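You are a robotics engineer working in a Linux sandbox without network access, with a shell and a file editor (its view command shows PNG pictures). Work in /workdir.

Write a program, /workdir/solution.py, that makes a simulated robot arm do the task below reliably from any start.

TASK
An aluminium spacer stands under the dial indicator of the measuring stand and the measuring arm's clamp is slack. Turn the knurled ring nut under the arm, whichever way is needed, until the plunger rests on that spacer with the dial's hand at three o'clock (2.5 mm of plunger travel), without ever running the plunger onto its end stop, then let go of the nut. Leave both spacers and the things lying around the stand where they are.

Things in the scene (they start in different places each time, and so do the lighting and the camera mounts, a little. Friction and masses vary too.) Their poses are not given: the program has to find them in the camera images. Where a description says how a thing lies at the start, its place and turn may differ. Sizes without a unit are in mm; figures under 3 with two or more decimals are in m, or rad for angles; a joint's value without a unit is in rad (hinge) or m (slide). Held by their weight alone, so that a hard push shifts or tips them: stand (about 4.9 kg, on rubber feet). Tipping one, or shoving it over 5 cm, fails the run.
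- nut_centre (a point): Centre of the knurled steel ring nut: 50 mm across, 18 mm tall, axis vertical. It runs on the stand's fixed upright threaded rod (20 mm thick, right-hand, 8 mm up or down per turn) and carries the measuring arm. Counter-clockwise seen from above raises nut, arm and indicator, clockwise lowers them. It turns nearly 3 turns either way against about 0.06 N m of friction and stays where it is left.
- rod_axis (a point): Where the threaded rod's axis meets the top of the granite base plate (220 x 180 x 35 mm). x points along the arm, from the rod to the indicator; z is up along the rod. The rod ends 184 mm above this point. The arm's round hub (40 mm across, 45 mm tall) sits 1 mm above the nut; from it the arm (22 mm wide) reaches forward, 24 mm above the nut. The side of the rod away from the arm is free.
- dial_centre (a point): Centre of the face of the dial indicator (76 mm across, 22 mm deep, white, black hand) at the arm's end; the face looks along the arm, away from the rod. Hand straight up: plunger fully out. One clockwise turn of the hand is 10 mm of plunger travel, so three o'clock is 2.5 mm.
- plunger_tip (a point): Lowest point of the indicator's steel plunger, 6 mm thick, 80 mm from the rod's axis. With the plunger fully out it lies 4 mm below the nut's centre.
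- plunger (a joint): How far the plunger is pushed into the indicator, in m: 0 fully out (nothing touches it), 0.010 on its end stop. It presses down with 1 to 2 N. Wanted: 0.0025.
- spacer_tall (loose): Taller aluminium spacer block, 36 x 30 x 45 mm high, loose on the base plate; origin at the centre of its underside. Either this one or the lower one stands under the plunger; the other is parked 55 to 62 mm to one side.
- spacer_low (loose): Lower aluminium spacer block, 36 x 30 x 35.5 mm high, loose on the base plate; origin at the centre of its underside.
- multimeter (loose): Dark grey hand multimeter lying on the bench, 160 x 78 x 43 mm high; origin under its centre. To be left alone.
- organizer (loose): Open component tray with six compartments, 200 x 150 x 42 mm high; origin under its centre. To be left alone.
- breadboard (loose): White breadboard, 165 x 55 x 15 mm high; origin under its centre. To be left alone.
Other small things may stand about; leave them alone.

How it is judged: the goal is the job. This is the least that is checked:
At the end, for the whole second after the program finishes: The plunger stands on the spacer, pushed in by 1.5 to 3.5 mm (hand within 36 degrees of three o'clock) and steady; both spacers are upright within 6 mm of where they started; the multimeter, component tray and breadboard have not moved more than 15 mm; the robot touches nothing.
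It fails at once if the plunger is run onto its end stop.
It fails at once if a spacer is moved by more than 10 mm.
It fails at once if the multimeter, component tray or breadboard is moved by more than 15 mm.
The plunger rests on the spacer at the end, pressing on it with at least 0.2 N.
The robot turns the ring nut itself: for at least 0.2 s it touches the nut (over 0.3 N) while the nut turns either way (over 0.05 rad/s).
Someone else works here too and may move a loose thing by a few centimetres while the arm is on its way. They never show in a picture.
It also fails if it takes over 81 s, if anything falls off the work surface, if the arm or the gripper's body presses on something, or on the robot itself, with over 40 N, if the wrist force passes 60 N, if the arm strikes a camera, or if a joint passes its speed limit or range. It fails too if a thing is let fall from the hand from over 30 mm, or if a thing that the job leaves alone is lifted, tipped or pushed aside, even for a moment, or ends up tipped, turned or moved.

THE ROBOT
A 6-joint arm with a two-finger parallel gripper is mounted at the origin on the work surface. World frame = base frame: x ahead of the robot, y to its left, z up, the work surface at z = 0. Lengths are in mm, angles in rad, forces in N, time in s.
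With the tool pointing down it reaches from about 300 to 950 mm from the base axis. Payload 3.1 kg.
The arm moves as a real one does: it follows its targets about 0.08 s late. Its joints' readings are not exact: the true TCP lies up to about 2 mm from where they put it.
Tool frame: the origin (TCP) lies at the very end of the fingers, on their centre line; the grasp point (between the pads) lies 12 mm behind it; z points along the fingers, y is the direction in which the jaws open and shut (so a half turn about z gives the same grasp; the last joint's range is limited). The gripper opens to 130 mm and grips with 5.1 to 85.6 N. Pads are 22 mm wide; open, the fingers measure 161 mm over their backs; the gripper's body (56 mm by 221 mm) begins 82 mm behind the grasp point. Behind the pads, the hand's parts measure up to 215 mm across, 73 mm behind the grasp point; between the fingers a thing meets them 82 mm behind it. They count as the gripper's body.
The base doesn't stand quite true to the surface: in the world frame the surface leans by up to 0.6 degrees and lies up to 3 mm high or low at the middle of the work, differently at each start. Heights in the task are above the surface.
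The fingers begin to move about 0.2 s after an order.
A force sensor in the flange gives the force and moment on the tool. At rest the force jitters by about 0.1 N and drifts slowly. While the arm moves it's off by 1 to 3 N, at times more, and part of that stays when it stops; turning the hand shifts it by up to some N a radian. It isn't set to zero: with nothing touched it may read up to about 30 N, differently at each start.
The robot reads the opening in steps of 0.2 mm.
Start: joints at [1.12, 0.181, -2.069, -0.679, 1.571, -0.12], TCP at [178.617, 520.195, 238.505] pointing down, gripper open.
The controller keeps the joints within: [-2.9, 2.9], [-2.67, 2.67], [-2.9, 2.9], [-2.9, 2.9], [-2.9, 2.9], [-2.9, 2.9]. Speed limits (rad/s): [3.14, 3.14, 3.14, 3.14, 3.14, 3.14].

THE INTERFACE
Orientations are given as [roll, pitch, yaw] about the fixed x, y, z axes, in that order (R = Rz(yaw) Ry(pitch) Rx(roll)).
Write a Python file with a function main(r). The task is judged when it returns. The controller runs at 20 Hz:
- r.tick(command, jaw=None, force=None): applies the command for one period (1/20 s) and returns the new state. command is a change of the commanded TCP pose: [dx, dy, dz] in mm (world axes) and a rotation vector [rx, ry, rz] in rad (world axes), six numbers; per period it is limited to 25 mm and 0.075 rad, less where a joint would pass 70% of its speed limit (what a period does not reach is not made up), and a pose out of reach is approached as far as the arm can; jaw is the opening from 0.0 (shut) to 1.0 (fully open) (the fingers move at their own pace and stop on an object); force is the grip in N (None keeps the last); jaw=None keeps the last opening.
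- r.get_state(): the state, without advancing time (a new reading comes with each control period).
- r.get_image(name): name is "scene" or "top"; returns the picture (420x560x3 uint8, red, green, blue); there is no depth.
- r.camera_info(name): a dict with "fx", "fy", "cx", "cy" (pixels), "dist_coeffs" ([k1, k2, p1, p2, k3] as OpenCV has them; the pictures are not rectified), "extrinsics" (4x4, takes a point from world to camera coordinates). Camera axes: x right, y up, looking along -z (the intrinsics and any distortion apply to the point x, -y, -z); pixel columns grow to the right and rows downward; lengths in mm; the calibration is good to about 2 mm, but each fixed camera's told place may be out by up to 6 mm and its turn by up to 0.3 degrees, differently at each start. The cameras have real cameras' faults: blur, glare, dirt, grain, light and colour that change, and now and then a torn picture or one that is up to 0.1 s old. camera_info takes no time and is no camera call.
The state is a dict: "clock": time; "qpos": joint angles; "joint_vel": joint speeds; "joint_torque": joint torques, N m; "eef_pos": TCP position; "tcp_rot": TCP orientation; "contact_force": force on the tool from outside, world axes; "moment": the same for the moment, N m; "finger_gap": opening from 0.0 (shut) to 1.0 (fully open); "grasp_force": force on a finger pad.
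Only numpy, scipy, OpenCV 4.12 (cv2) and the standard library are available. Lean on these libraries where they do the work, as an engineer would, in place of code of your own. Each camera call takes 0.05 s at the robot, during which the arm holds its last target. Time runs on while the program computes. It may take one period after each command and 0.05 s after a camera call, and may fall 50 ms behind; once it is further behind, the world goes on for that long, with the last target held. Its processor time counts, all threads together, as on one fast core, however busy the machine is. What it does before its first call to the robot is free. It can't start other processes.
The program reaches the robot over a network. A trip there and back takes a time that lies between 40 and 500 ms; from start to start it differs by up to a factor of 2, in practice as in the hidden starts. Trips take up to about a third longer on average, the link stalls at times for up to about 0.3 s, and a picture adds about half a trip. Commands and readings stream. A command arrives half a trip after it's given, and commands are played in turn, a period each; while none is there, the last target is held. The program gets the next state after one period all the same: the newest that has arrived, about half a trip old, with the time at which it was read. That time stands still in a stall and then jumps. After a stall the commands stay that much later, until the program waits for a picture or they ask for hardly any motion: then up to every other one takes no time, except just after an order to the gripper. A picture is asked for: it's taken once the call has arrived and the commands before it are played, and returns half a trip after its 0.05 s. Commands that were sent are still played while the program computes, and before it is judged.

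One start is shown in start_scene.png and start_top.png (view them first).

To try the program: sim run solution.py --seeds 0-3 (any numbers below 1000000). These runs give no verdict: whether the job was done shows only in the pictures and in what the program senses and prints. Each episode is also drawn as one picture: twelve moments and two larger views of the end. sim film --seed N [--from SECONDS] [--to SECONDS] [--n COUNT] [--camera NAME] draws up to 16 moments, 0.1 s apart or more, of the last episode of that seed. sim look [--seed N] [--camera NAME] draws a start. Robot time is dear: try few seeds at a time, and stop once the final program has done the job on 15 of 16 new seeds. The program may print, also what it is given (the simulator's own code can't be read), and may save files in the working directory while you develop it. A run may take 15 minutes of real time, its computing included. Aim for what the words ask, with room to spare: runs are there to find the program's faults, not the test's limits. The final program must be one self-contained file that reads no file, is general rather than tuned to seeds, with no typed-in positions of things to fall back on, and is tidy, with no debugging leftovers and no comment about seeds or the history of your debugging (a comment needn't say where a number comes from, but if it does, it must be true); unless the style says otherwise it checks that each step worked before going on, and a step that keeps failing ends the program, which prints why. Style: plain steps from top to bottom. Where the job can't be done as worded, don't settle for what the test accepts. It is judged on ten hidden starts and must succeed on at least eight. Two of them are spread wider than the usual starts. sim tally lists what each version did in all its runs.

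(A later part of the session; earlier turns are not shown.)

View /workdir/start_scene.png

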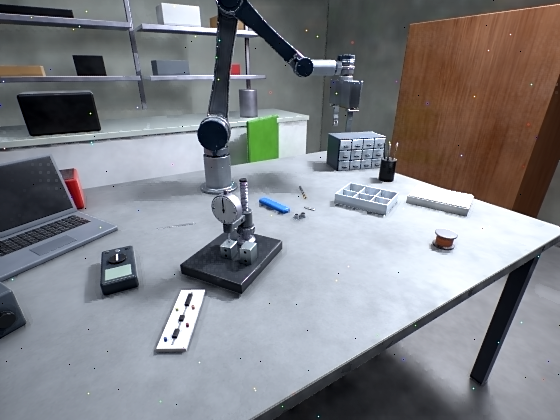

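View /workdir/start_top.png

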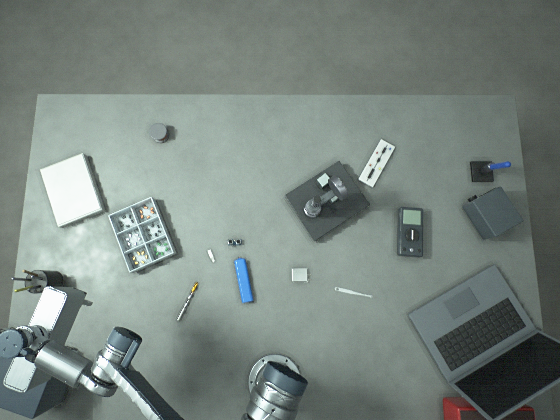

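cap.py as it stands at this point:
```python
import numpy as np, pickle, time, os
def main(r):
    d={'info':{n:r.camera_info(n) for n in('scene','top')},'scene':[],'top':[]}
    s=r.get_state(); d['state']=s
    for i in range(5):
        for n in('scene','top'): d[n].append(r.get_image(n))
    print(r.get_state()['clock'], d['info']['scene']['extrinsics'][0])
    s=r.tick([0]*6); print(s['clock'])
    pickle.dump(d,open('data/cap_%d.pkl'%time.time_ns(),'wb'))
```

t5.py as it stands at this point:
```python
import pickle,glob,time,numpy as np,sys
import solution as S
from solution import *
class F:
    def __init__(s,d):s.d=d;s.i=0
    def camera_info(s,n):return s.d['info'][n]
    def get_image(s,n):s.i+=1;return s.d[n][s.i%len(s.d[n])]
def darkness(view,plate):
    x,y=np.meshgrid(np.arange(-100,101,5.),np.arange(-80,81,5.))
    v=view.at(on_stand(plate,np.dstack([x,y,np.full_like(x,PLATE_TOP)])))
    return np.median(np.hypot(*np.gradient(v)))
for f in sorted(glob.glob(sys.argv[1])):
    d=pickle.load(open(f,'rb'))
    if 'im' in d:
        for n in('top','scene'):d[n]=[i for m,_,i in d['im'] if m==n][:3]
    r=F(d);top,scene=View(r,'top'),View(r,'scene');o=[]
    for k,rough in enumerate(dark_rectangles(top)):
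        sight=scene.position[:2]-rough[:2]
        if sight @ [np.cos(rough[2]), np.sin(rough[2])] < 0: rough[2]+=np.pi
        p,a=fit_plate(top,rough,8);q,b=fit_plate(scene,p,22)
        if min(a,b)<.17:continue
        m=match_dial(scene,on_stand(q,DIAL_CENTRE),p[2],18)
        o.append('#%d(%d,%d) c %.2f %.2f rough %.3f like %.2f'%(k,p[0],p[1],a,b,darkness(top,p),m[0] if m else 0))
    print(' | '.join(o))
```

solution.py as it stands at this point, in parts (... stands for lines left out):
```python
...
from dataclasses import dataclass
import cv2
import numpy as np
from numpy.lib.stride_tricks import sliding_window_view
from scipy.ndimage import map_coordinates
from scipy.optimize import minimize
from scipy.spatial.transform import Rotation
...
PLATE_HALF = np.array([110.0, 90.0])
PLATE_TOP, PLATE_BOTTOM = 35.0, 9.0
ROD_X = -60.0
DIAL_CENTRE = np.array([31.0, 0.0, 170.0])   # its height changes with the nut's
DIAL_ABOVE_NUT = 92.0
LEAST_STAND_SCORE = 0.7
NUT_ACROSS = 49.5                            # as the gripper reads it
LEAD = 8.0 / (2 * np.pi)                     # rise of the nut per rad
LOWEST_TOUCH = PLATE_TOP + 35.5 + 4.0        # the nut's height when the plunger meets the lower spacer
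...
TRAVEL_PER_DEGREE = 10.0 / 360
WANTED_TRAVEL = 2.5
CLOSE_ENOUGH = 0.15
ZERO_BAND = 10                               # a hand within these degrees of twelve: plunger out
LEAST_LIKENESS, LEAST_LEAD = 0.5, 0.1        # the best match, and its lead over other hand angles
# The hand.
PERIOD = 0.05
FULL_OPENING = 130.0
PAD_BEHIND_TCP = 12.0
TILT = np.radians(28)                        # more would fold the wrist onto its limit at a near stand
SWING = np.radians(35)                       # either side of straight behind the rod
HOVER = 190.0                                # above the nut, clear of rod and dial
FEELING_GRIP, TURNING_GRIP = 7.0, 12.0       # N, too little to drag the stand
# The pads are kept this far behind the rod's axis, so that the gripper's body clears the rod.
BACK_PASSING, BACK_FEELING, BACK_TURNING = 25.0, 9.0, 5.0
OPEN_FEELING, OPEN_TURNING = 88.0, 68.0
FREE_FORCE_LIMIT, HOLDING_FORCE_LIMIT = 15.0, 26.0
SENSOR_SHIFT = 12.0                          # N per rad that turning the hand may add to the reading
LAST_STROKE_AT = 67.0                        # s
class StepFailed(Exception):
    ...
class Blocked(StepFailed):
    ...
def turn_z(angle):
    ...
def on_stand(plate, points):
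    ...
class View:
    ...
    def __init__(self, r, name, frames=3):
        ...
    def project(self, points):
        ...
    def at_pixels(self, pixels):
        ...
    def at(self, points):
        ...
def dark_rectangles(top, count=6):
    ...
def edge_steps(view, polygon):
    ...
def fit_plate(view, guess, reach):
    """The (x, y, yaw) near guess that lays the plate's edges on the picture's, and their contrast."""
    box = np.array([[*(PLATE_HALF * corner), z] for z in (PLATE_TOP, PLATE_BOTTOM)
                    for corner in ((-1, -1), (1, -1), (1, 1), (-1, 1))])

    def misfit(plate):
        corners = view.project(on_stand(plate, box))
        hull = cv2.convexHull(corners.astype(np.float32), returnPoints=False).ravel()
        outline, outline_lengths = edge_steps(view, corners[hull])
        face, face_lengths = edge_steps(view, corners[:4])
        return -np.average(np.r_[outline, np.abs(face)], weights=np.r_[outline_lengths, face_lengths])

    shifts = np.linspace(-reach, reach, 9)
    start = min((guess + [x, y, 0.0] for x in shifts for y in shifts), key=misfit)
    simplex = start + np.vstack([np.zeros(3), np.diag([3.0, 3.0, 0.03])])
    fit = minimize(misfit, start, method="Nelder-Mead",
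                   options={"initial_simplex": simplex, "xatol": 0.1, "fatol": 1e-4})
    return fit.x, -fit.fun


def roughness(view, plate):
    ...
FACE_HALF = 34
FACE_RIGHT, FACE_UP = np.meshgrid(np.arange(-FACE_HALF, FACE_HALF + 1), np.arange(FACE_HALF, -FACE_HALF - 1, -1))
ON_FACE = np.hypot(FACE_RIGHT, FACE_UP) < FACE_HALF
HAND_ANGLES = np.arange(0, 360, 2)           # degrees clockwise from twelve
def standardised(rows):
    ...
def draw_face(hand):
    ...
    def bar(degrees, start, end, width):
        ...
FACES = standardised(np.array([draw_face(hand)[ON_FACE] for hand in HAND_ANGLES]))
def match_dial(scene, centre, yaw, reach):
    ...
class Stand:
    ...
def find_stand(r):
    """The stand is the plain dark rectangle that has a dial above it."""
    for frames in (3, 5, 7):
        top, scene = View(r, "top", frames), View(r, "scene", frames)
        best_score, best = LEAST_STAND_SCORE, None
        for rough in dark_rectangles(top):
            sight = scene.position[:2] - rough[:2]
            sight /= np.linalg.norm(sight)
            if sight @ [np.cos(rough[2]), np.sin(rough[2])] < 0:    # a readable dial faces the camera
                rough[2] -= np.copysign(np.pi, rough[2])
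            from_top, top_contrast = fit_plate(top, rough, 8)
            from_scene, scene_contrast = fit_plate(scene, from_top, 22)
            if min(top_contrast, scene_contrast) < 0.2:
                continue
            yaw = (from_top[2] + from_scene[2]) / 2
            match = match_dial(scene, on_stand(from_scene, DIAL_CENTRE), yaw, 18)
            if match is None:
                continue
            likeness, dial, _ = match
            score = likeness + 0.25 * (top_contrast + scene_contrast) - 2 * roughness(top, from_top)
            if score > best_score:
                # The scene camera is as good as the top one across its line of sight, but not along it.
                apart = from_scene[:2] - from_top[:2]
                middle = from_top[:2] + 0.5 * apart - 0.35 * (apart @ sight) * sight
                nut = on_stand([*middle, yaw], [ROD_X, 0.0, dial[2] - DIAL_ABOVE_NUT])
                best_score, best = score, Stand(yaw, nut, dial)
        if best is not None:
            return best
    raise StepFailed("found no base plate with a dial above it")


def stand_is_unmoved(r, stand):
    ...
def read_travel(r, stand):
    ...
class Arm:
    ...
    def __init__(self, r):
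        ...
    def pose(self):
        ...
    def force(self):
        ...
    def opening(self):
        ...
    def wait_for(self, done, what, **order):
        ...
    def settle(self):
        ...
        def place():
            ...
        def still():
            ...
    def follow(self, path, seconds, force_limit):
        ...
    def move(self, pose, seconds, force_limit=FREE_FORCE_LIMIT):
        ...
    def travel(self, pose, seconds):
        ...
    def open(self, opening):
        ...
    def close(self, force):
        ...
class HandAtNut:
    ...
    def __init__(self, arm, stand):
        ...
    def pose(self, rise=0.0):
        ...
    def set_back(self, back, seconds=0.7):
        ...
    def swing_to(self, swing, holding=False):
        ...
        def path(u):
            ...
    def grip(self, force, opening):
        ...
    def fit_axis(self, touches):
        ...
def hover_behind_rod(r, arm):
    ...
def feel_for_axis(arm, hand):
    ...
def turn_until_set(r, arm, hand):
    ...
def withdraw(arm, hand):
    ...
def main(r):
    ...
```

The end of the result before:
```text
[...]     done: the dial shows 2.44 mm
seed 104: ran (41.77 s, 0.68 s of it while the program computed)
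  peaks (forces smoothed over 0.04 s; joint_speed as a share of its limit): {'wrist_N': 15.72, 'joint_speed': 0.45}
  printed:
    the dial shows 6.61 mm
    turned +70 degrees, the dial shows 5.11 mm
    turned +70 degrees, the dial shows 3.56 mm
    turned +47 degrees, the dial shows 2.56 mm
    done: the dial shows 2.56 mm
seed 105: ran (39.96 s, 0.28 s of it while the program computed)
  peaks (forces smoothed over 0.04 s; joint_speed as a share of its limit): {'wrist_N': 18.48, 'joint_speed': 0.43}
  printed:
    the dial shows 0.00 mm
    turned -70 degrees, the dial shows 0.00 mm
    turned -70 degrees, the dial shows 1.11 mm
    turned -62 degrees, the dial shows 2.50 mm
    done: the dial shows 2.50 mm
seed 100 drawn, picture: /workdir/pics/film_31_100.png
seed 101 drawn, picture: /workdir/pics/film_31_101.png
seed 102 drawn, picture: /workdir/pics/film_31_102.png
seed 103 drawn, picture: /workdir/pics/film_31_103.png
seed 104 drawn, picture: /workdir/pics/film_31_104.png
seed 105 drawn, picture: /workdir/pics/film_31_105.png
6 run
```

```bash
cd /workdir; cat > chk.py <<'E'
import cv2,sys,numpy as np
rows=[]
for f in sys.argv[1:]:
    im=cv2.imread(f);a=im[:225,:300];b=im[450:675,900:1200]
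    d=np.clip(cv2.absdiff(a,b).astype(int)*5,0,255).astype(np.uint8)
    up=lambda x:cv2.resize(x[60:210,40:260],(587,400),interpolation=cv2.INTER_CUBIC)
    e=cv2.resize(im[820:1020,800:1020],(440,400),interpolation=cv2.INTER_CUBIC);cv2.putText(e,f[-7:-4],(5,25),0,.8,(0,255,255),2)
    rows.append(np.hstack([up(d),e]))
rows+=[rows[0]*0]*(len(rows)%2)
cv2.imwrite('z.png',np.vstack([np.hstack(rows[i:i+2]) for i in range(0,len(rows),2)]))
E
python3 chk.py pics/film_31_*
```

View /workdir/z.png

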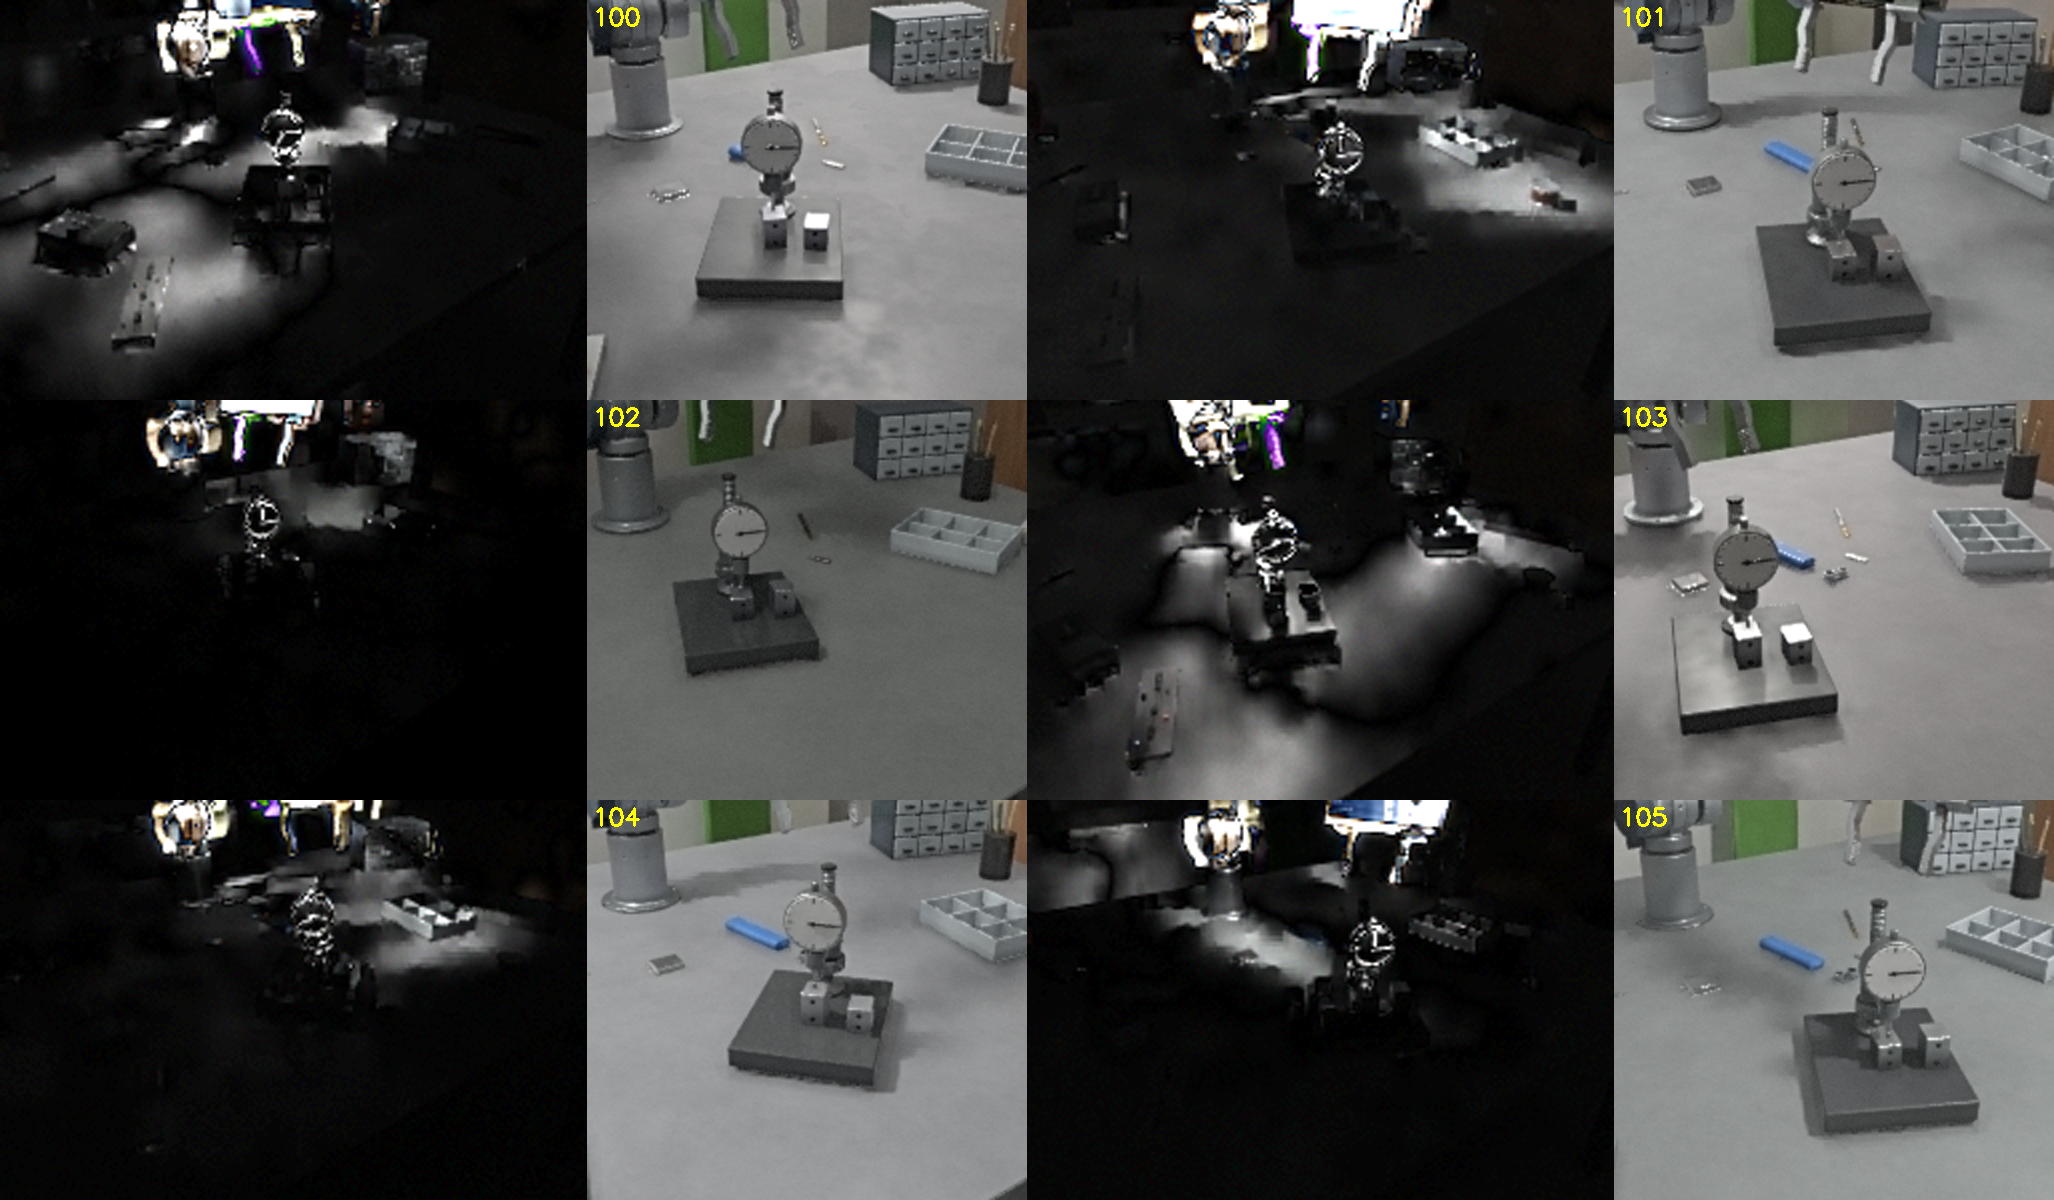

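```bash
cd /workdir; sim run solution.py --seeds 106-110 | grep -v drawn
```

```text
seed 106: ran (48.4 s, 0.63 s of it while the program computed)
  peaks (forces smoothed over 0.04 s; joint_speed as a share of its limit): {'wrist_N': 14.7, 'joint_speed': 0.43}
  printed:
    the dial shows 8.17 mm
    turned +70 degrees, the dial shows 6.61 mm
    turned +70 degrees, the dial shows 5.00 mm
    turned +70 degrees, the dial shows 3.44 mm
    turned +42 degrees, the dial shows 2.56 mm
    done: the dial shows 2.56 mm
seed 107: ran (48.0 s, 0.43 s of it while the program computed)
  peaks (forces smoothed over 0.04 s; joint_speed as a share of its limit): {'wrist_N': 15.1, 'joint_speed': 0.44}
  printed:
    the dial shows 0.00 mm
    turned -70 degrees, the dial shows 0.00 mm
    turned -70 degrees, the dial shows 0.00 mm
    turned -70 degrees, the dial shows 0.72 mm
    turned -70 degrees, the dial shows 2.28 mm
    turned -10 degrees, the dial shows 2.50 mm
    done: the dial shows 2.50 mm
seed 108: ran (46.91 s, 1.15 s of it while the program computed)
  peaks (forces smoothed over 0.04 s; joint_speed as a share of its limit): {'wrist_N': 15.61, 'joint_speed': 0.44}
  printed:
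    the dial shows 0.00 mm
    turned -70 degrees, the dial shows 0.00 mm
    turned -70 degrees, the dial shows 0.00 mm
    turned -70 degrees, the dial shows 1.06 mm
    turned -65 degrees, the dial shows 2.50 mm
    done: the dial shows 2.50 mm
seed 109: ran (45.13 s, 0.63 s of it while the program computed)
  peaks (forces smoothed over 0.04 s; joint_speed as a share of its limit): {'wrist_N': 14.74, 'joint_speed': 0.44}
  printed:
    the dial shows 7.89 mm
    turned +70 degrees, the dial shows 6.33 mm
    turned +70 degrees, the dial shows 4.89 mm
    turned +70 degrees, the dial shows 3.33 mm
    turned +37 degrees, the dial shows 2.50 mm
    done: the dial shows 2.50 mm
seed 110: ran (39.57 s, 0.66 s of it while the program computed)
  peaks (forces smoothed over 0.04 s; joint_speed as a share of its limit): {'wrist_N': 19.29, 'joint_speed': 0.43}
  printed:
    the dial shows 6.22 mm
    turned +70 degrees, the dial shows 4.72 mm
    turned +70 degrees, the dial shows 3.28 mm
    turned +35 degrees, the dial shows 2.50 mm
    done: the dial shows 2.50 mm
5 run
```

```bash
cd /workdir; sim run solution.py --seeds 111-115 | grep -v drawn; python3 chk.py $(ls pics/film_*_1{06,07,08,09,10,11,12,13,14,15}.png); sim tally
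```

View /workdir/z.png

```text
seed 111: ran (34.23 s, 0.82 s of it while the program computed)
  peaks (forces smoothed over 0.04 s; joint_speed as a share of its limit): {'wrist_N': 15.95, 'joint_speed': 0.43}
  printed:
    the dial shows 5.39 mm
    turned +70 degrees, the dial shows 3.83 mm
    turned +60 degrees, the dial shows 2.50 mm
    done: the dial shows 2.50 mm
seed 112: ran (46.9 s, 0.8 s of it while the program computed)
  peaks (forces smoothed over 0.04 s; joint_speed as a share of its limit): {'wrist_N': 15.64, 'joint_speed': 0.45}
  printed:
    the dial shows 8.00 mm
    turned +70 degrees, the dial shows 6.50 mm
    turned +70 degrees, the dial shows 4.94 mm
    turned +70 degrees, the dial shows 3.44 mm
    turned +42 degrees, the dial shows 2.44 mm
    done: the dial shows 2.44 mm
seed 113: ran (38.45 s, 0.61 s of it while the program computed)
  peaks (forces smoothed over 0.04 s; joint_speed as a share of its limit): {'wrist_N': 8.97, 'joint_speed': 0.46}
  printed:
    the dial shows 0.00 mm
    turned -70 degrees, the dial shows 0.00 mm
    turned -70 degrees, the dial shows 1.61 mm
    turned -40 degrees, the dial shows 2.39 mm
    done: the dial shows 2.39 mm
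seed 114: ran (40.21 s, 0.59 s of it while the program computed)
  peaks (forces smoothed over 0.04 s; joint_speed as a share of its limit): {'wrist_N': 16.24, 'joint_speed': 0.42}
  printed:
    the dial shows 7.17 mm
    turned +70 degrees, the dial shows 5.67 mm
    turned +70 degrees, the dial shows 4.11 mm
    turned +70 degrees, the dial shows 2.56 mm
    done: the dial shows 2.56 mm
seed 115: ran (7.15 s, 1.82 s of it while the program computed)
  peaks (forces smoothed over 0.04 s; joint_speed as a share of its limit): {'wrist_N': 0.35, 'joint_speed': 0.0}
  printed:
    stopped: found no base plate with a dial above it
5 run
version 1, cap.py: 14 runs, on seeds 0-13; peak wrist force 0 N, highest fall 0 mm, largest shift of a thing to be left alone 0 mm
version 2, exp.py: 1 runs, on seeds 3; peak wrist force 7 N, highest fall 0 mm, largest shift of a thing to be left alone 0 mm
version 3, dev.py: 2 runs, on seeds 3,5; peak wrist force 16 N, highest fall 0 mm, largest shift of a thing to be left alone 1 mm
version 4, dev.py: 5 runs, on seeds 0-2,9,12; peak wrist force 21 N, highest fall 0 mm, largest shift of a thing to be left alone 2 mm
version 5, dev.py: 1 runs, on seeds 0; peak wrist force 16 N, highest fall 0 mm, largest shift of a thing to be left alone 0 mm
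version 6, dev_a.py: 1 runs, on seeds 10; peak wrist force 14 N, highest fall 0 mm, largest shift of a thing to be left alone 0 mm
version 7, dev_b.py: 1 runs, on seeds 7; peak wrist force 16 N, highest fall 0 mm, largest shift of a thing to be left alone 0 mm
version 8, solution.py as it stands: 16 runs, on seeds 100-115; peak wrist force 19 N, highest fall 0 mm, largest shift of a thing to be left alone 1 mm
ls: cannot access 'pics/film_*_115.png': No such file or directory
```

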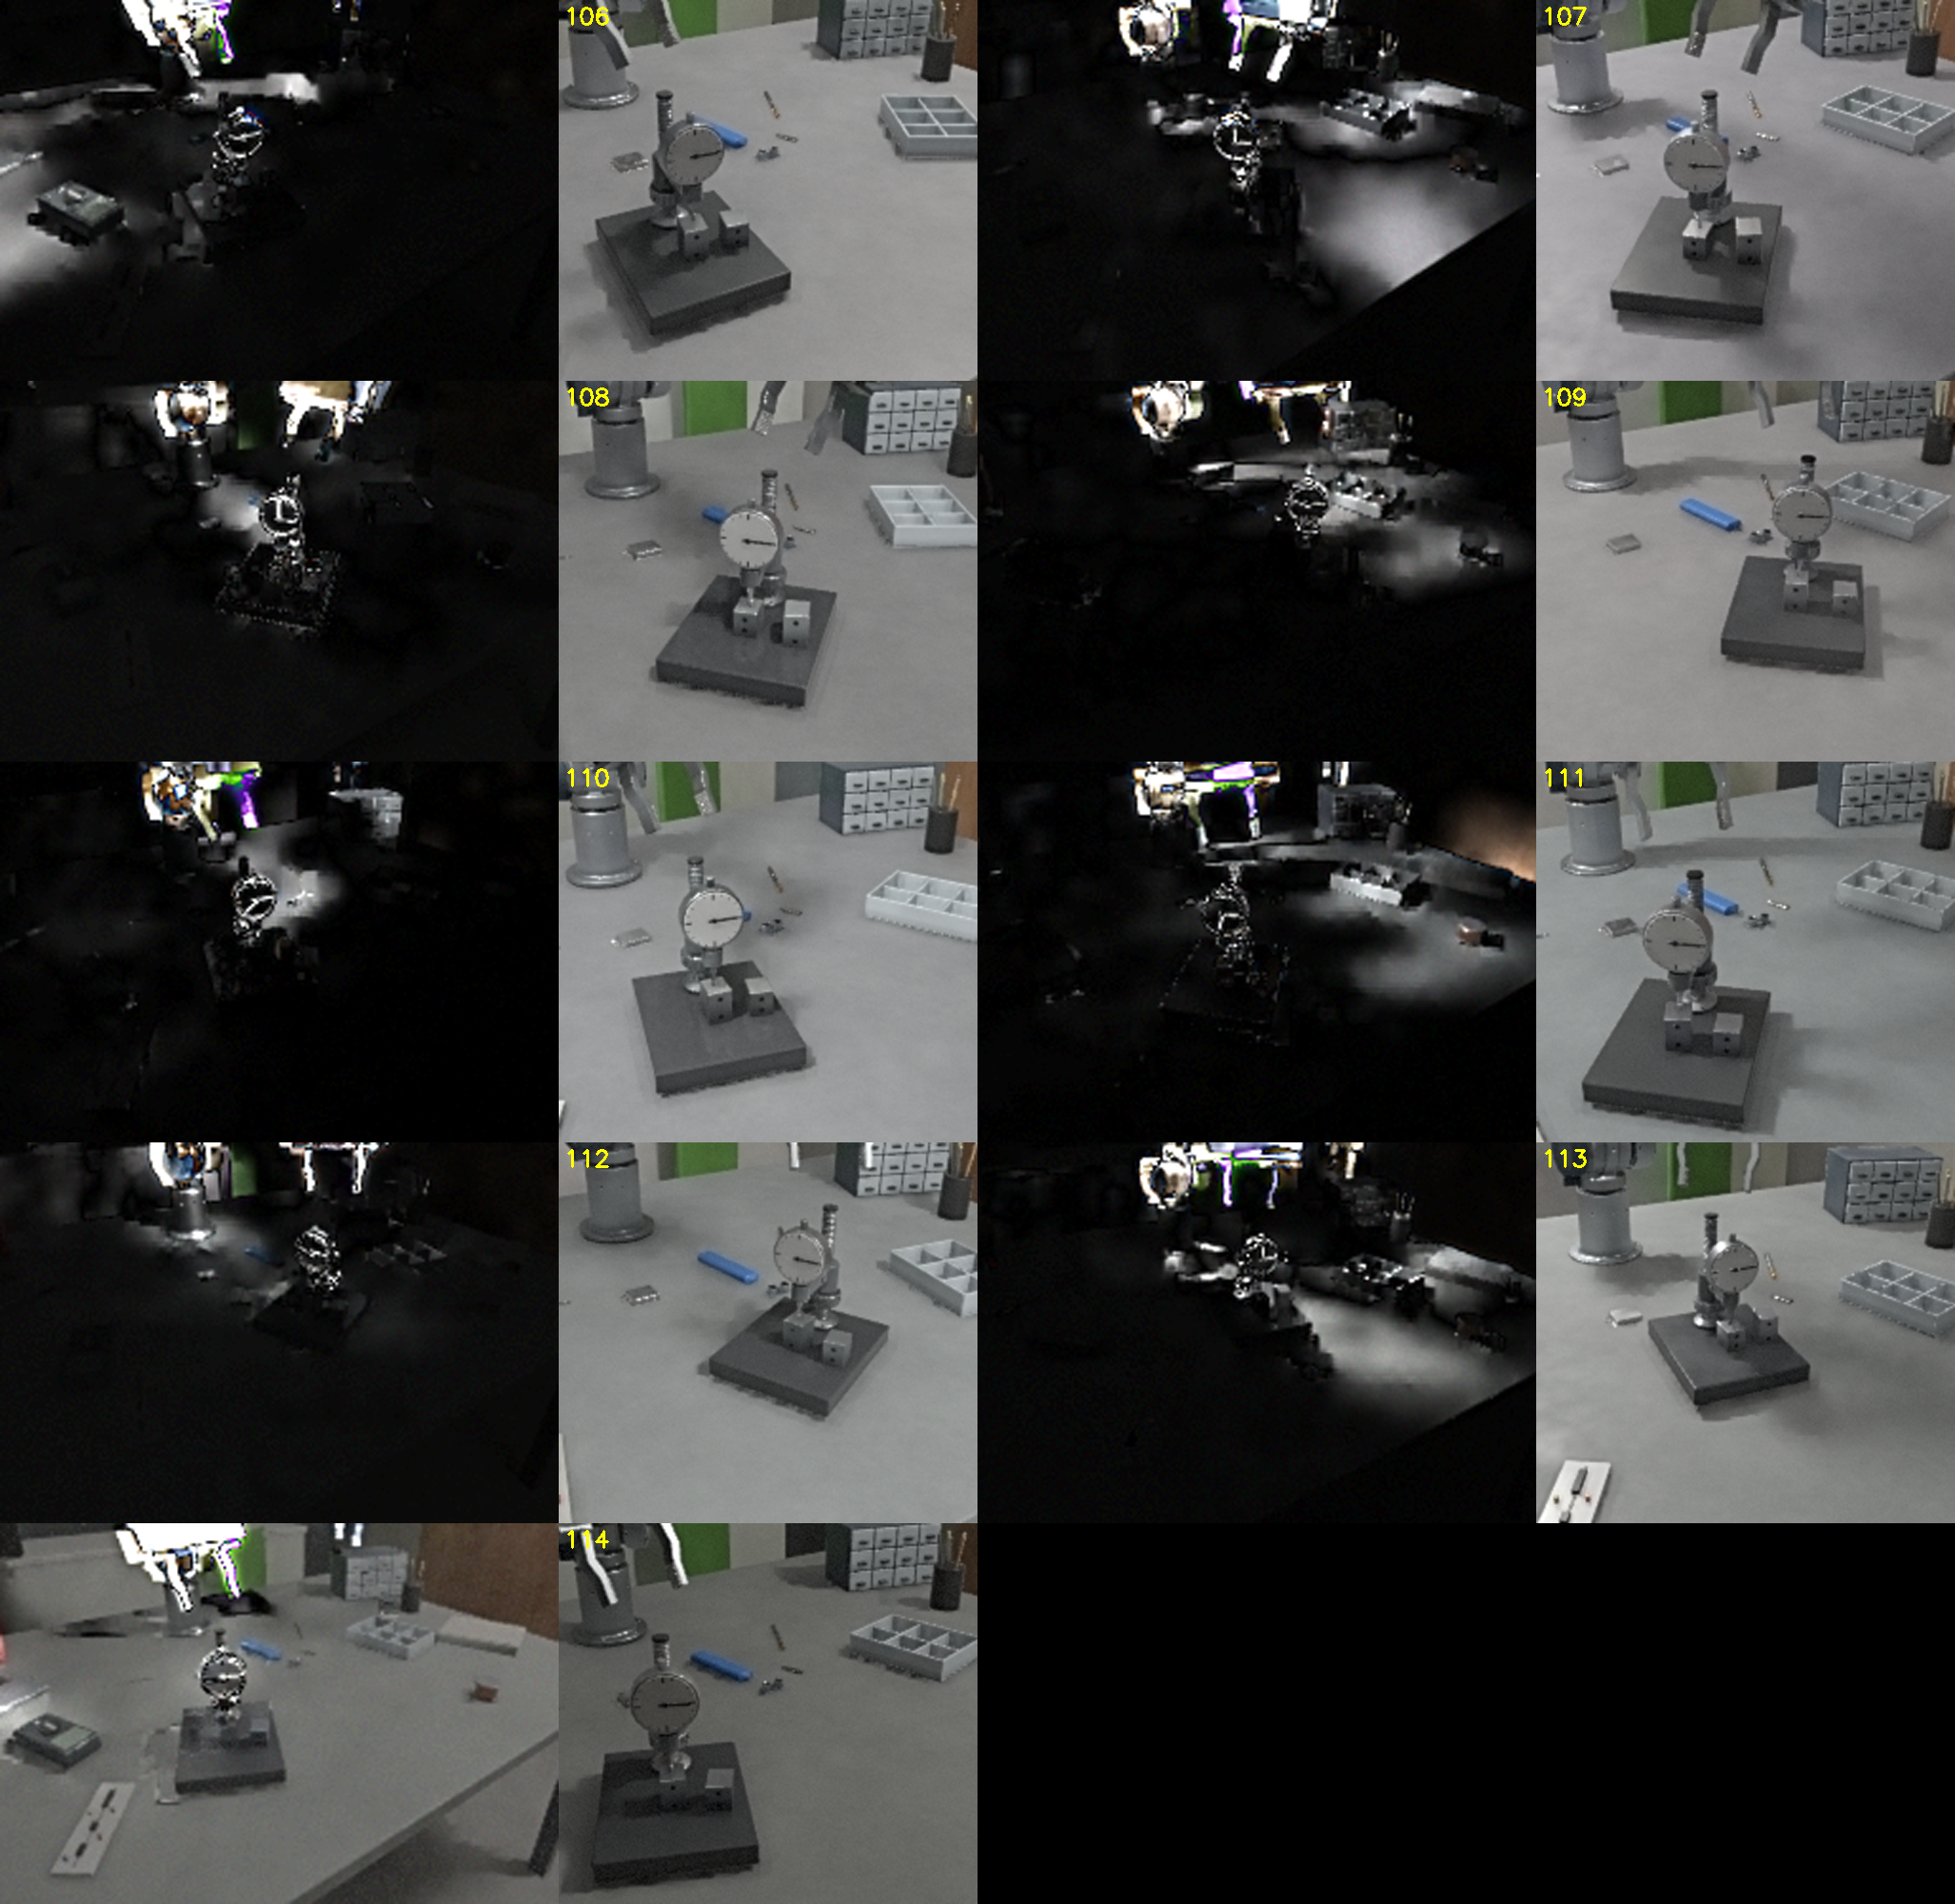

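```bash
cd /workdir; sim run cap.py --seeds 115 | head -1; f=$(ls data/cap* | tail -1); sed -i 's/if min(a,b)<.17:continue/if min(a,b)<float(sys.argv[2]):continue/' t5.py; OMP_NUM_THREADS=1 python3 t5.py $f -1 | tr '|' '\n'; python3 -c "
import pickle,numpy as np,cv2
d=pickle.load(open('$f','rb'))
cv2.imwrite('z.png',cv2.resize(np.hstack([np.median(d[n],0).astype(np.uint8)[...,::-1] for n in('scene','top')]),None,fx=1.8,fy=1.8,interpolation=cv2.INTER_CUBIC))"
```

View /workdir/z.png

```text
seed 115: ran (2.8 s)
#0(500,447) c 0.34 0.29 rough 0.103 like 0.00 
 #1(628,-57) c 0.15 0.42 rough 0.026 like 0.00 
 #2(-45,-4) c 0.10 0.22 rough 0.062 like 0.00 
 #3(219,-650) c 0.09 0.21 rough 0.044 like 0.00 
 #4(1053,-402) c 0.10 0.03 rough 0.036 like 0.00 
 #5(178,-594) c 0.08 0.19 rough 0.044 like 0.00
```

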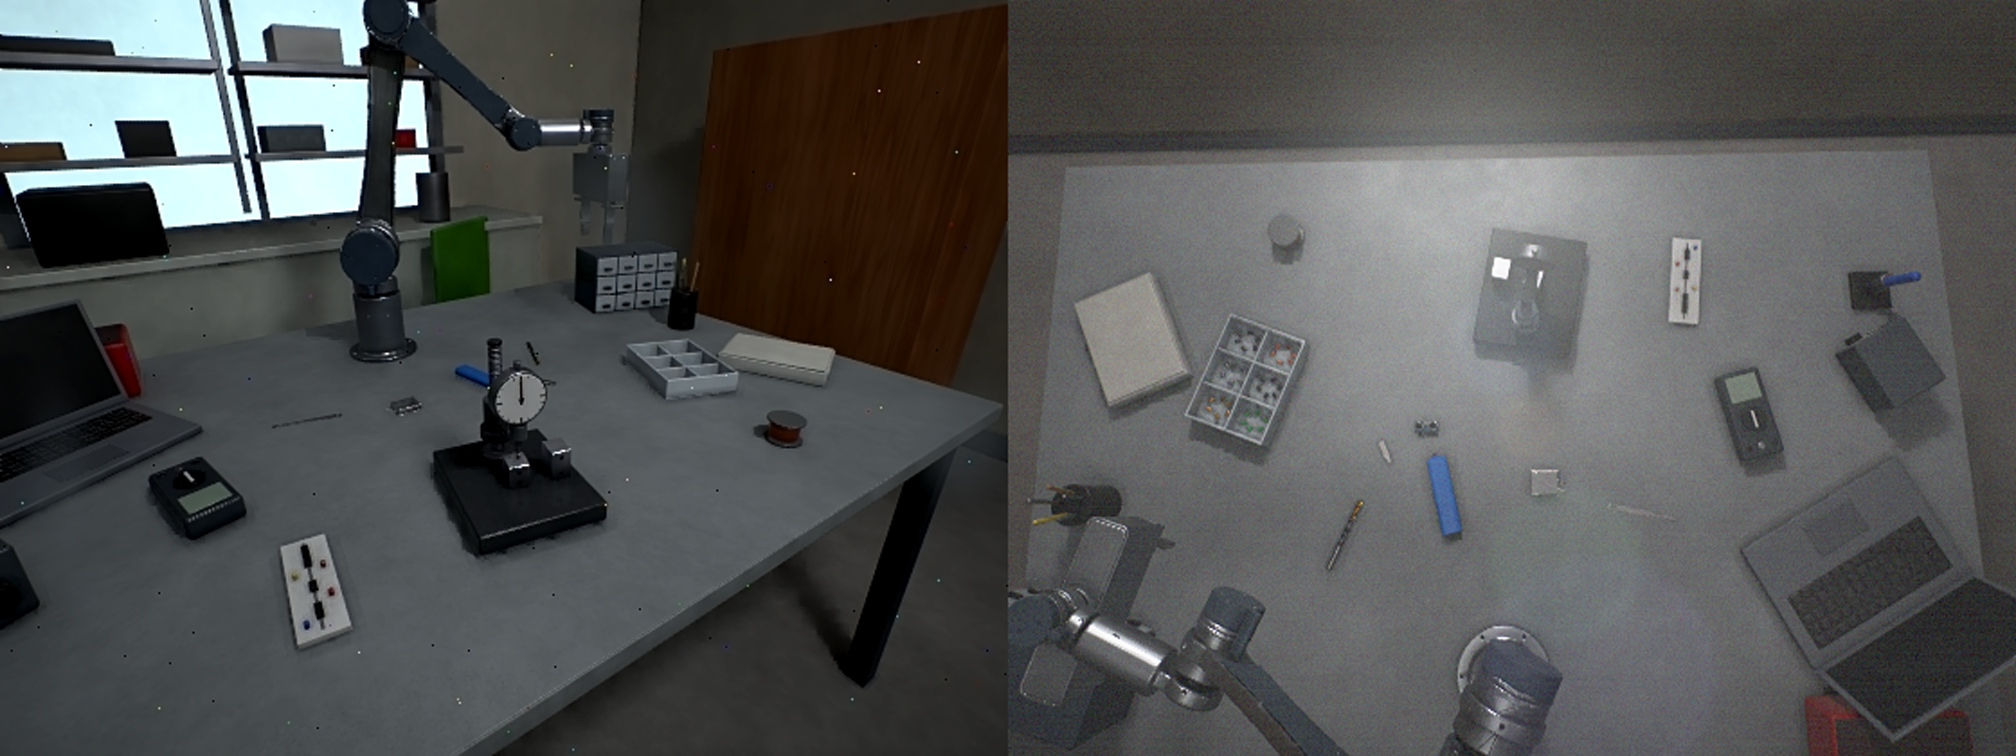

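```bash
cd /workdir; cat > t6.py <<'E'
import sys;sys.argv=['','none']
exec(open('t5.py').read())
np.set_printoptions(precision=2,suppress=True)
d=pickle.load(open(sorted(glob.glob('data/cap*'))[-1],'rb'));r=F(d);top,scene=View(r,'top'),View(r,'scene')
c=dark_rectangles(top)[1];print(c);p,a=fit_plate(top,c,8);print(p,a,fit_plate(scene,p,22))
q,b=fit_plate(scene,p,45);print(q,b);q,b=fit_plate(scene,q,10);print(q,b,fit_plate(top,q,20),match_dial(scene,on_stand(q,DIAL_CENTRE),q[2],18))
for f in sorted(glob.glob('data/cap*')):
    r=F(pickle.load(open(f,'rb')));print(np.array(dark_rectangles(View(r,'scene'),3)).round(1).tolist())
E
OMP_NUM_THREADS=1 python3 t6.py
```

```text
[636.78 -56.65  -0.1 ]
[628.75 -57.83  -0.11] 0.15007582307361048 (array([647.98, -69.55,  -0.17]), np.float64(0.41917915211742973))
[682.44 -75.5   -0.18] 0.7136603677671925
[682.48 -75.48  -0.18] 0.7136676495980603 (array([675.03, -60.92,  -0.19]), np.float64(0.2711598869101511)) (np.float32(0.8901285), array([714.05, -75.06, 168.  ]), np.int64(0))
[[1072.6, 516.7, -1.5], [623.5, 82.8, 0.2], [1053.4, -241.8, 1.3]]
[[718.9, 20.9, -0.5], [1071.4, -271.4, 1.4], [128.1, -599.3, 0.0]]
[[-28.0, -40.7, 0.4], [695.0, -170.3, 1.2], [1067.6, 516.4, -1.5]]
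[[128.1, -599.3, 0.0], [708.4, 3.7, 1.2], [235.5, -606.5, -1.3]]
[[1068.4, -223.3, -0.7], [742.8, -90.4, 0.9], [630.9, 391.2, -1.3]]
[[618.2, 28.0, -0.8], [1079.1, 534.5, 0.0], [82.0, -579.8, -0.0]]
[[253.4, -604.3, 0.2], [528.6, 413.2, 1.3], [566.7, 16.0, -0.9]]
[[1071.6, 531.7, -1.5], [639.0, -27.3, -0.7], [1075.7, -225.9, 1.4]]
[[633.5, 348.1, -0.5], [668.6, -210.4, -0.2], [102.5, 592.5, -1.6]]
[[735.5, 38.1, 1.5], [1053.7, -238.4, 1.1], [549.9, 416.2, -1.4]]
[[600.4, -124.3, -0.5], [524.3, 380.7, -0.9], [1054.3, -218.5, -0.7]]
[[579.8, 352.0, -0.5], [1078.3, 559.5, 0.0], [1051.9, -220.5, 1.1]]
[[86.9, -579.9, -0.0], [1047.2, -229.3, 1.1], [722.8, 96.1, 0.5]]
[[454.6, 393.6, 1.5], [529.8, 381.0, 1.4], [698.7, -54.1, -0.5]]
[[3.5, -38.3, 0.0], [669.5, -80.8, -0.2], [282.2, -639.8, -1.2]]
```

```bash
cd /workdir; cp solution.py v8.py; python3 - <<'E'
s=open('solution.py').read()
def rep(a,b):
    global s
    assert s.count(a)==1,a
    s=s.replace(a,b)
rep('''    shifts = np.linspace(-reach, reach, 9)
''','''    shifts = np.arange(-reach, reach + 1.0, 5.0)
''')
rep('''            from_top, top_contrast = fit_plate(top, rough, 8)
            from_scene, scene_contrast = fit_plate(scene, from_top, 22)
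            if min(top_contrast, scene_contrast) < 0.2:
                continue
''','''            # The rough place may be that of the plate's shadow, so the search is wide.
            from_scene, scene_contrast = fit_plate(scene, rough, 55)
            if scene_contrast < 0.2:
                continue
            from_top, top_contrast = fit_plate(top, from_scene, 20)
''')
rep("7.0, 12.0       # N, too little to drag the stand","7.0, 9.0        # N, light so as not to drag the stand")
open('solution.py','w').write(s)
E
cat > t7.py <<'E'
import pickle,glob,time,numpy as np,sys
from multiprocessing import Pool
import solution as S, v8
np.set_printoptions(precision=1,suppress=True)
class F:
    def __init__(s,d,g):s.d=d;s.i=0;s.g=g;s.rng=np.random.default_rng(0)
    def camera_info(s,n):return s.d['info'][n]
    def get_image(s,n):
        s.i+=1;im=s.d[n][s.i%len(s.d[n])]
        if n in s.g: im=np.clip(im*.45+.55*np.median(im)*1.2+s.rng.normal(0,4,im.shape),0,255).astype(np.uint8)
        return im
def go(f):
    d=pickle.load(open(f,'rb'))
    if 'im' in d:
        for n in('top','scene'):d[n]=[i for m,_,i in d['im'] if m==n][:3]
    o=[];ref=None
    for M,g in((S,''),(v8,''),(S,'top'),(S,'scene')):
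        r=F(d,g);t=time.process_time()
        try:
            st=M.find_stand(r);tr=M.read_travel(r,st)
            o.append('%s %.1f %.1fs'%(st.nut if ref is None else st.nut-ref,tr,time.process_time()-t) if ref is None else '%s %.1f'%(st.nut-ref,tr))
            if ref is None:ref=st.nut
        except M.StepFailed as e:o.append('FAIL')
    return ' | '.join(o)
with Pool(4) as p:print('\n'.join(p.map(go,sorted(glob.glob('data/cap*')))))
E
OMP_NUM_THREADS=1 OPENBLAS_NUM_THREADS=1 python3 t7.py
```

```text
[502.8 116.7  76. ] 0.0 7.3s | [-5.9  0.9 -0. ] 0.0 | [-0.1  0.3  0. ] 0.0 | [-0.2  0.   0. ] 0.0
[617.6  65.4  79. ] 0.0 6.9s | [-0.1  0.   0. ] 0.0 | [ 0.2 -0.   0. ] 0.0 | [-0.2 -0.5  0. ] 0.0
[590.5 -98.8  80. ] 0.0 6.8s | [0. 0. 0.] 0.0 | [0.1 0.3 0. ] 0.0 | [-0.2 -0.2 -1. ] 0.0
[592.9  71.8  78. ] 0.0 7.4s | [ 0.  -0.1  0. ] 0.0 | [ 0.2 -0.3  0. ] 0.0 | [-0.1 -0.1  1. ] 0.0
[633.4 -32.1  79. ] 0.0 4.2s | [-0.2 -0.2  0. ] 0.0 | [-0.5  0.3  0. ] 0.0 | [-0.   0.1  1. ] 0.0
[509.6  92.1  80. ] 5.6 3.2s | [-0.  0. -0.] 5.6 | [-0.3  0.1  0. ] 5.6 | [0.1 0.3 0. ] 5.6
[566.9  11.9  79. ] 0.0 2.1s | [0. 0. 0.] 0.0 | [ 0.4 -0.1  0. ] 0.0 | [0.1 0.2 1. ] 0.0
[517.9  38.1  76. ] 7.5 1.8s | [ 0.1  0.  -0. ] 7.5 | [-0.  -0.1  0. ] 7.5 | [ 0.1 -0.   0. ] 7.6
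[ 573.7 -108.    79. ] 5.4 6.6s | [-1.1 -0.3  0. ] 5.4 | [-0.7  0.6  0. ] 5.4 | [ 0. -0.  0.] 5.5
[608.6  47.6  76. ] 7.7 5.2s | [ 0.  0. -0.] 7.7 | [ 0.3 -0.   0. ] 7.7 | [-0.   0.3  0. ] 7.7
[502.2 -71.4  77. ] 6.4 3.2s | [ 0. -0. -0.] 6.4 | [-0.3  0.   0. ] 6.4 | [ 0.  -0.1  0. ] 6.4
[582.7  54.1  78. ] 0.0 7.2s | [ 0.1 -0.   0. ] 0.0 | [-0.  0. -0.] 0.0 | [-0.2  0.  -1. ] 0.0
[620.2 198.3  80. ] 0.0 4.4s | [ 0.1 -0.  -0. ] 0.0 | [ 0.  -0.4 -0. ] 0.0 | [ 0.2  0.1 -0. ] 0.0
[588.8 -12.7  78. ] 0.0 1.5s | [ 0. -0.  0.] 0.0 | [0.1 0.  0. ] 0.0 | [0.2 0.2 1. ] 0.0
[616.2 -52.8  76. ] 0.0 7.7s | FAIL | [-0.4  0.3  0. ] 0.0 | [-0.1 -0.8  1. ] 0.0
```

```bash
cd /workdir; sim run solution.py --seeds 115,200-204 | grep -v drawn
```

```text
seed 115: ran (40.32 s, 3.25 s of it while the program computed)
  peaks (forces smoothed over 0.04 s; joint_speed as a share of its limit): {'wrist_N': 15.68, 'joint_speed': 0.42}
  printed:
    the dial shows 0.00 mm
    turned -70 degrees, the dial shows 0.00 mm
    turned -70 degrees, the dial shows 1.78 mm
    turned -32 degrees, the dial shows 2.50 mm
    done: the dial shows 2.50 mm
seed 200: ran (47.12 s, 2.54 s of it while the program computed)
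  peaks (forces smoothed over 0.04 s; joint_speed as a share of its limit): {'wrist_N': 17.0, 'joint_speed': 0.44}
  printed:
    the dial shows 7.28 mm
    turned +70 degrees, the dial shows 5.72 mm
    turned +70 degrees, the dial shows 4.17 mm
    turned +70 degrees, the dial shows 2.72 mm
    turned +10 degrees, the dial shows 2.44 mm
    done: the dial shows 2.44 mm
seed 201: ran (40.18 s, 1.76 s of it while the program computed)
  peaks (forces smoothed over 0.04 s; joint_speed as a share of its limit): {'wrist_N': 10.47, 'joint_speed': 0.44}
  printed:
    the dial shows 6.56 mm
    turned +70 degrees, the dial shows 5.00 mm
    turned +70 degrees, the dial shows 3.39 mm
    turned +40 degrees, the dial shows 2.56 mm
    done: the dial shows 2.56 mm
seed 202: ran (44.99 s, 1.93 s of it while the program computed)
  peaks (forces smoothed over 0.04 s; joint_speed as a share of its limit): {'wrist_N': 12.15, 'joint_speed': 0.45}
  printed:
    the dial shows 0.00 mm
    turned -70 degrees, the dial shows 0.00 mm
    turned -70 degrees, the dial shows 0.00 mm
    turned -70 degrees, the dial shows 1.78 mm
    turned -32 degrees, the dial shows 2.50 mm
    done: the dial shows 2.50 mm
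seed 203: ran (40.46 s, 0.86 s of it while the program computed)
  peaks (forces smoothed over 0.04 s; joint_speed as a share of its limit): {'wrist_N': 17.47, 'joint_speed': 0.45}
  printed:
    the dial shows 6.89 mm
    turned +70 degrees, the dial shows 5.39 mm
    turned +70 degrees, the dial shows 3.89 mm
    turned +62 degrees, the dial shows 2.44 mm
    done: the dial shows 2.44 mm
seed 204: ran (9.02 s, 4.12 s of it while the program computed)
  peaks (forces smoothed over 0.04 s; joint_speed as a share of its limit): {'wrist_N': 0.02, 'joint_speed': 0.0}
  printed:
    stopped: found no base plate with a dial above it
6 run
```

```bash
cd /workdir; sim run cap.py --seeds 204 | head -1; f=$(ls data/cap* | tail -1); OMP_NUM_THREADS=1 python3 t5.py $f -1 | tr '|' '\n'; python3 -c "
import pickle,numpy as np,cv2
d=pickle.load(open('$f','rb'))
cv2.imwrite('z.png',cv2.resize(np.hstack([np.median(d[n],0).astype(np.uint8)[...,::-1] for n in('scene','top')]),None,fx=1.8,fy=1.8,interpolation=cv2.INTER_CUBIC))"
```

View /workdir/z.png

```text
seed 204: ran (2.58 s)
#0(72,-621) c 0.13 0.16 rough 0.099 like 0.00 
 #1(641,168) c 0.18 0.22 rough 0.031 like 0.00 
 #2(503,477) c 0.25 0.18 rough 0.115 like 0.00 
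 #3(75,544) c 0.06 0.17 rough 0.086 like 0.00 
 #4(1228,320) c 0.05 0.01 rough 0.027 like 0.00 
 #5(1252,-404) c 0.05 0.02 rough 0.025 like 0.00
```

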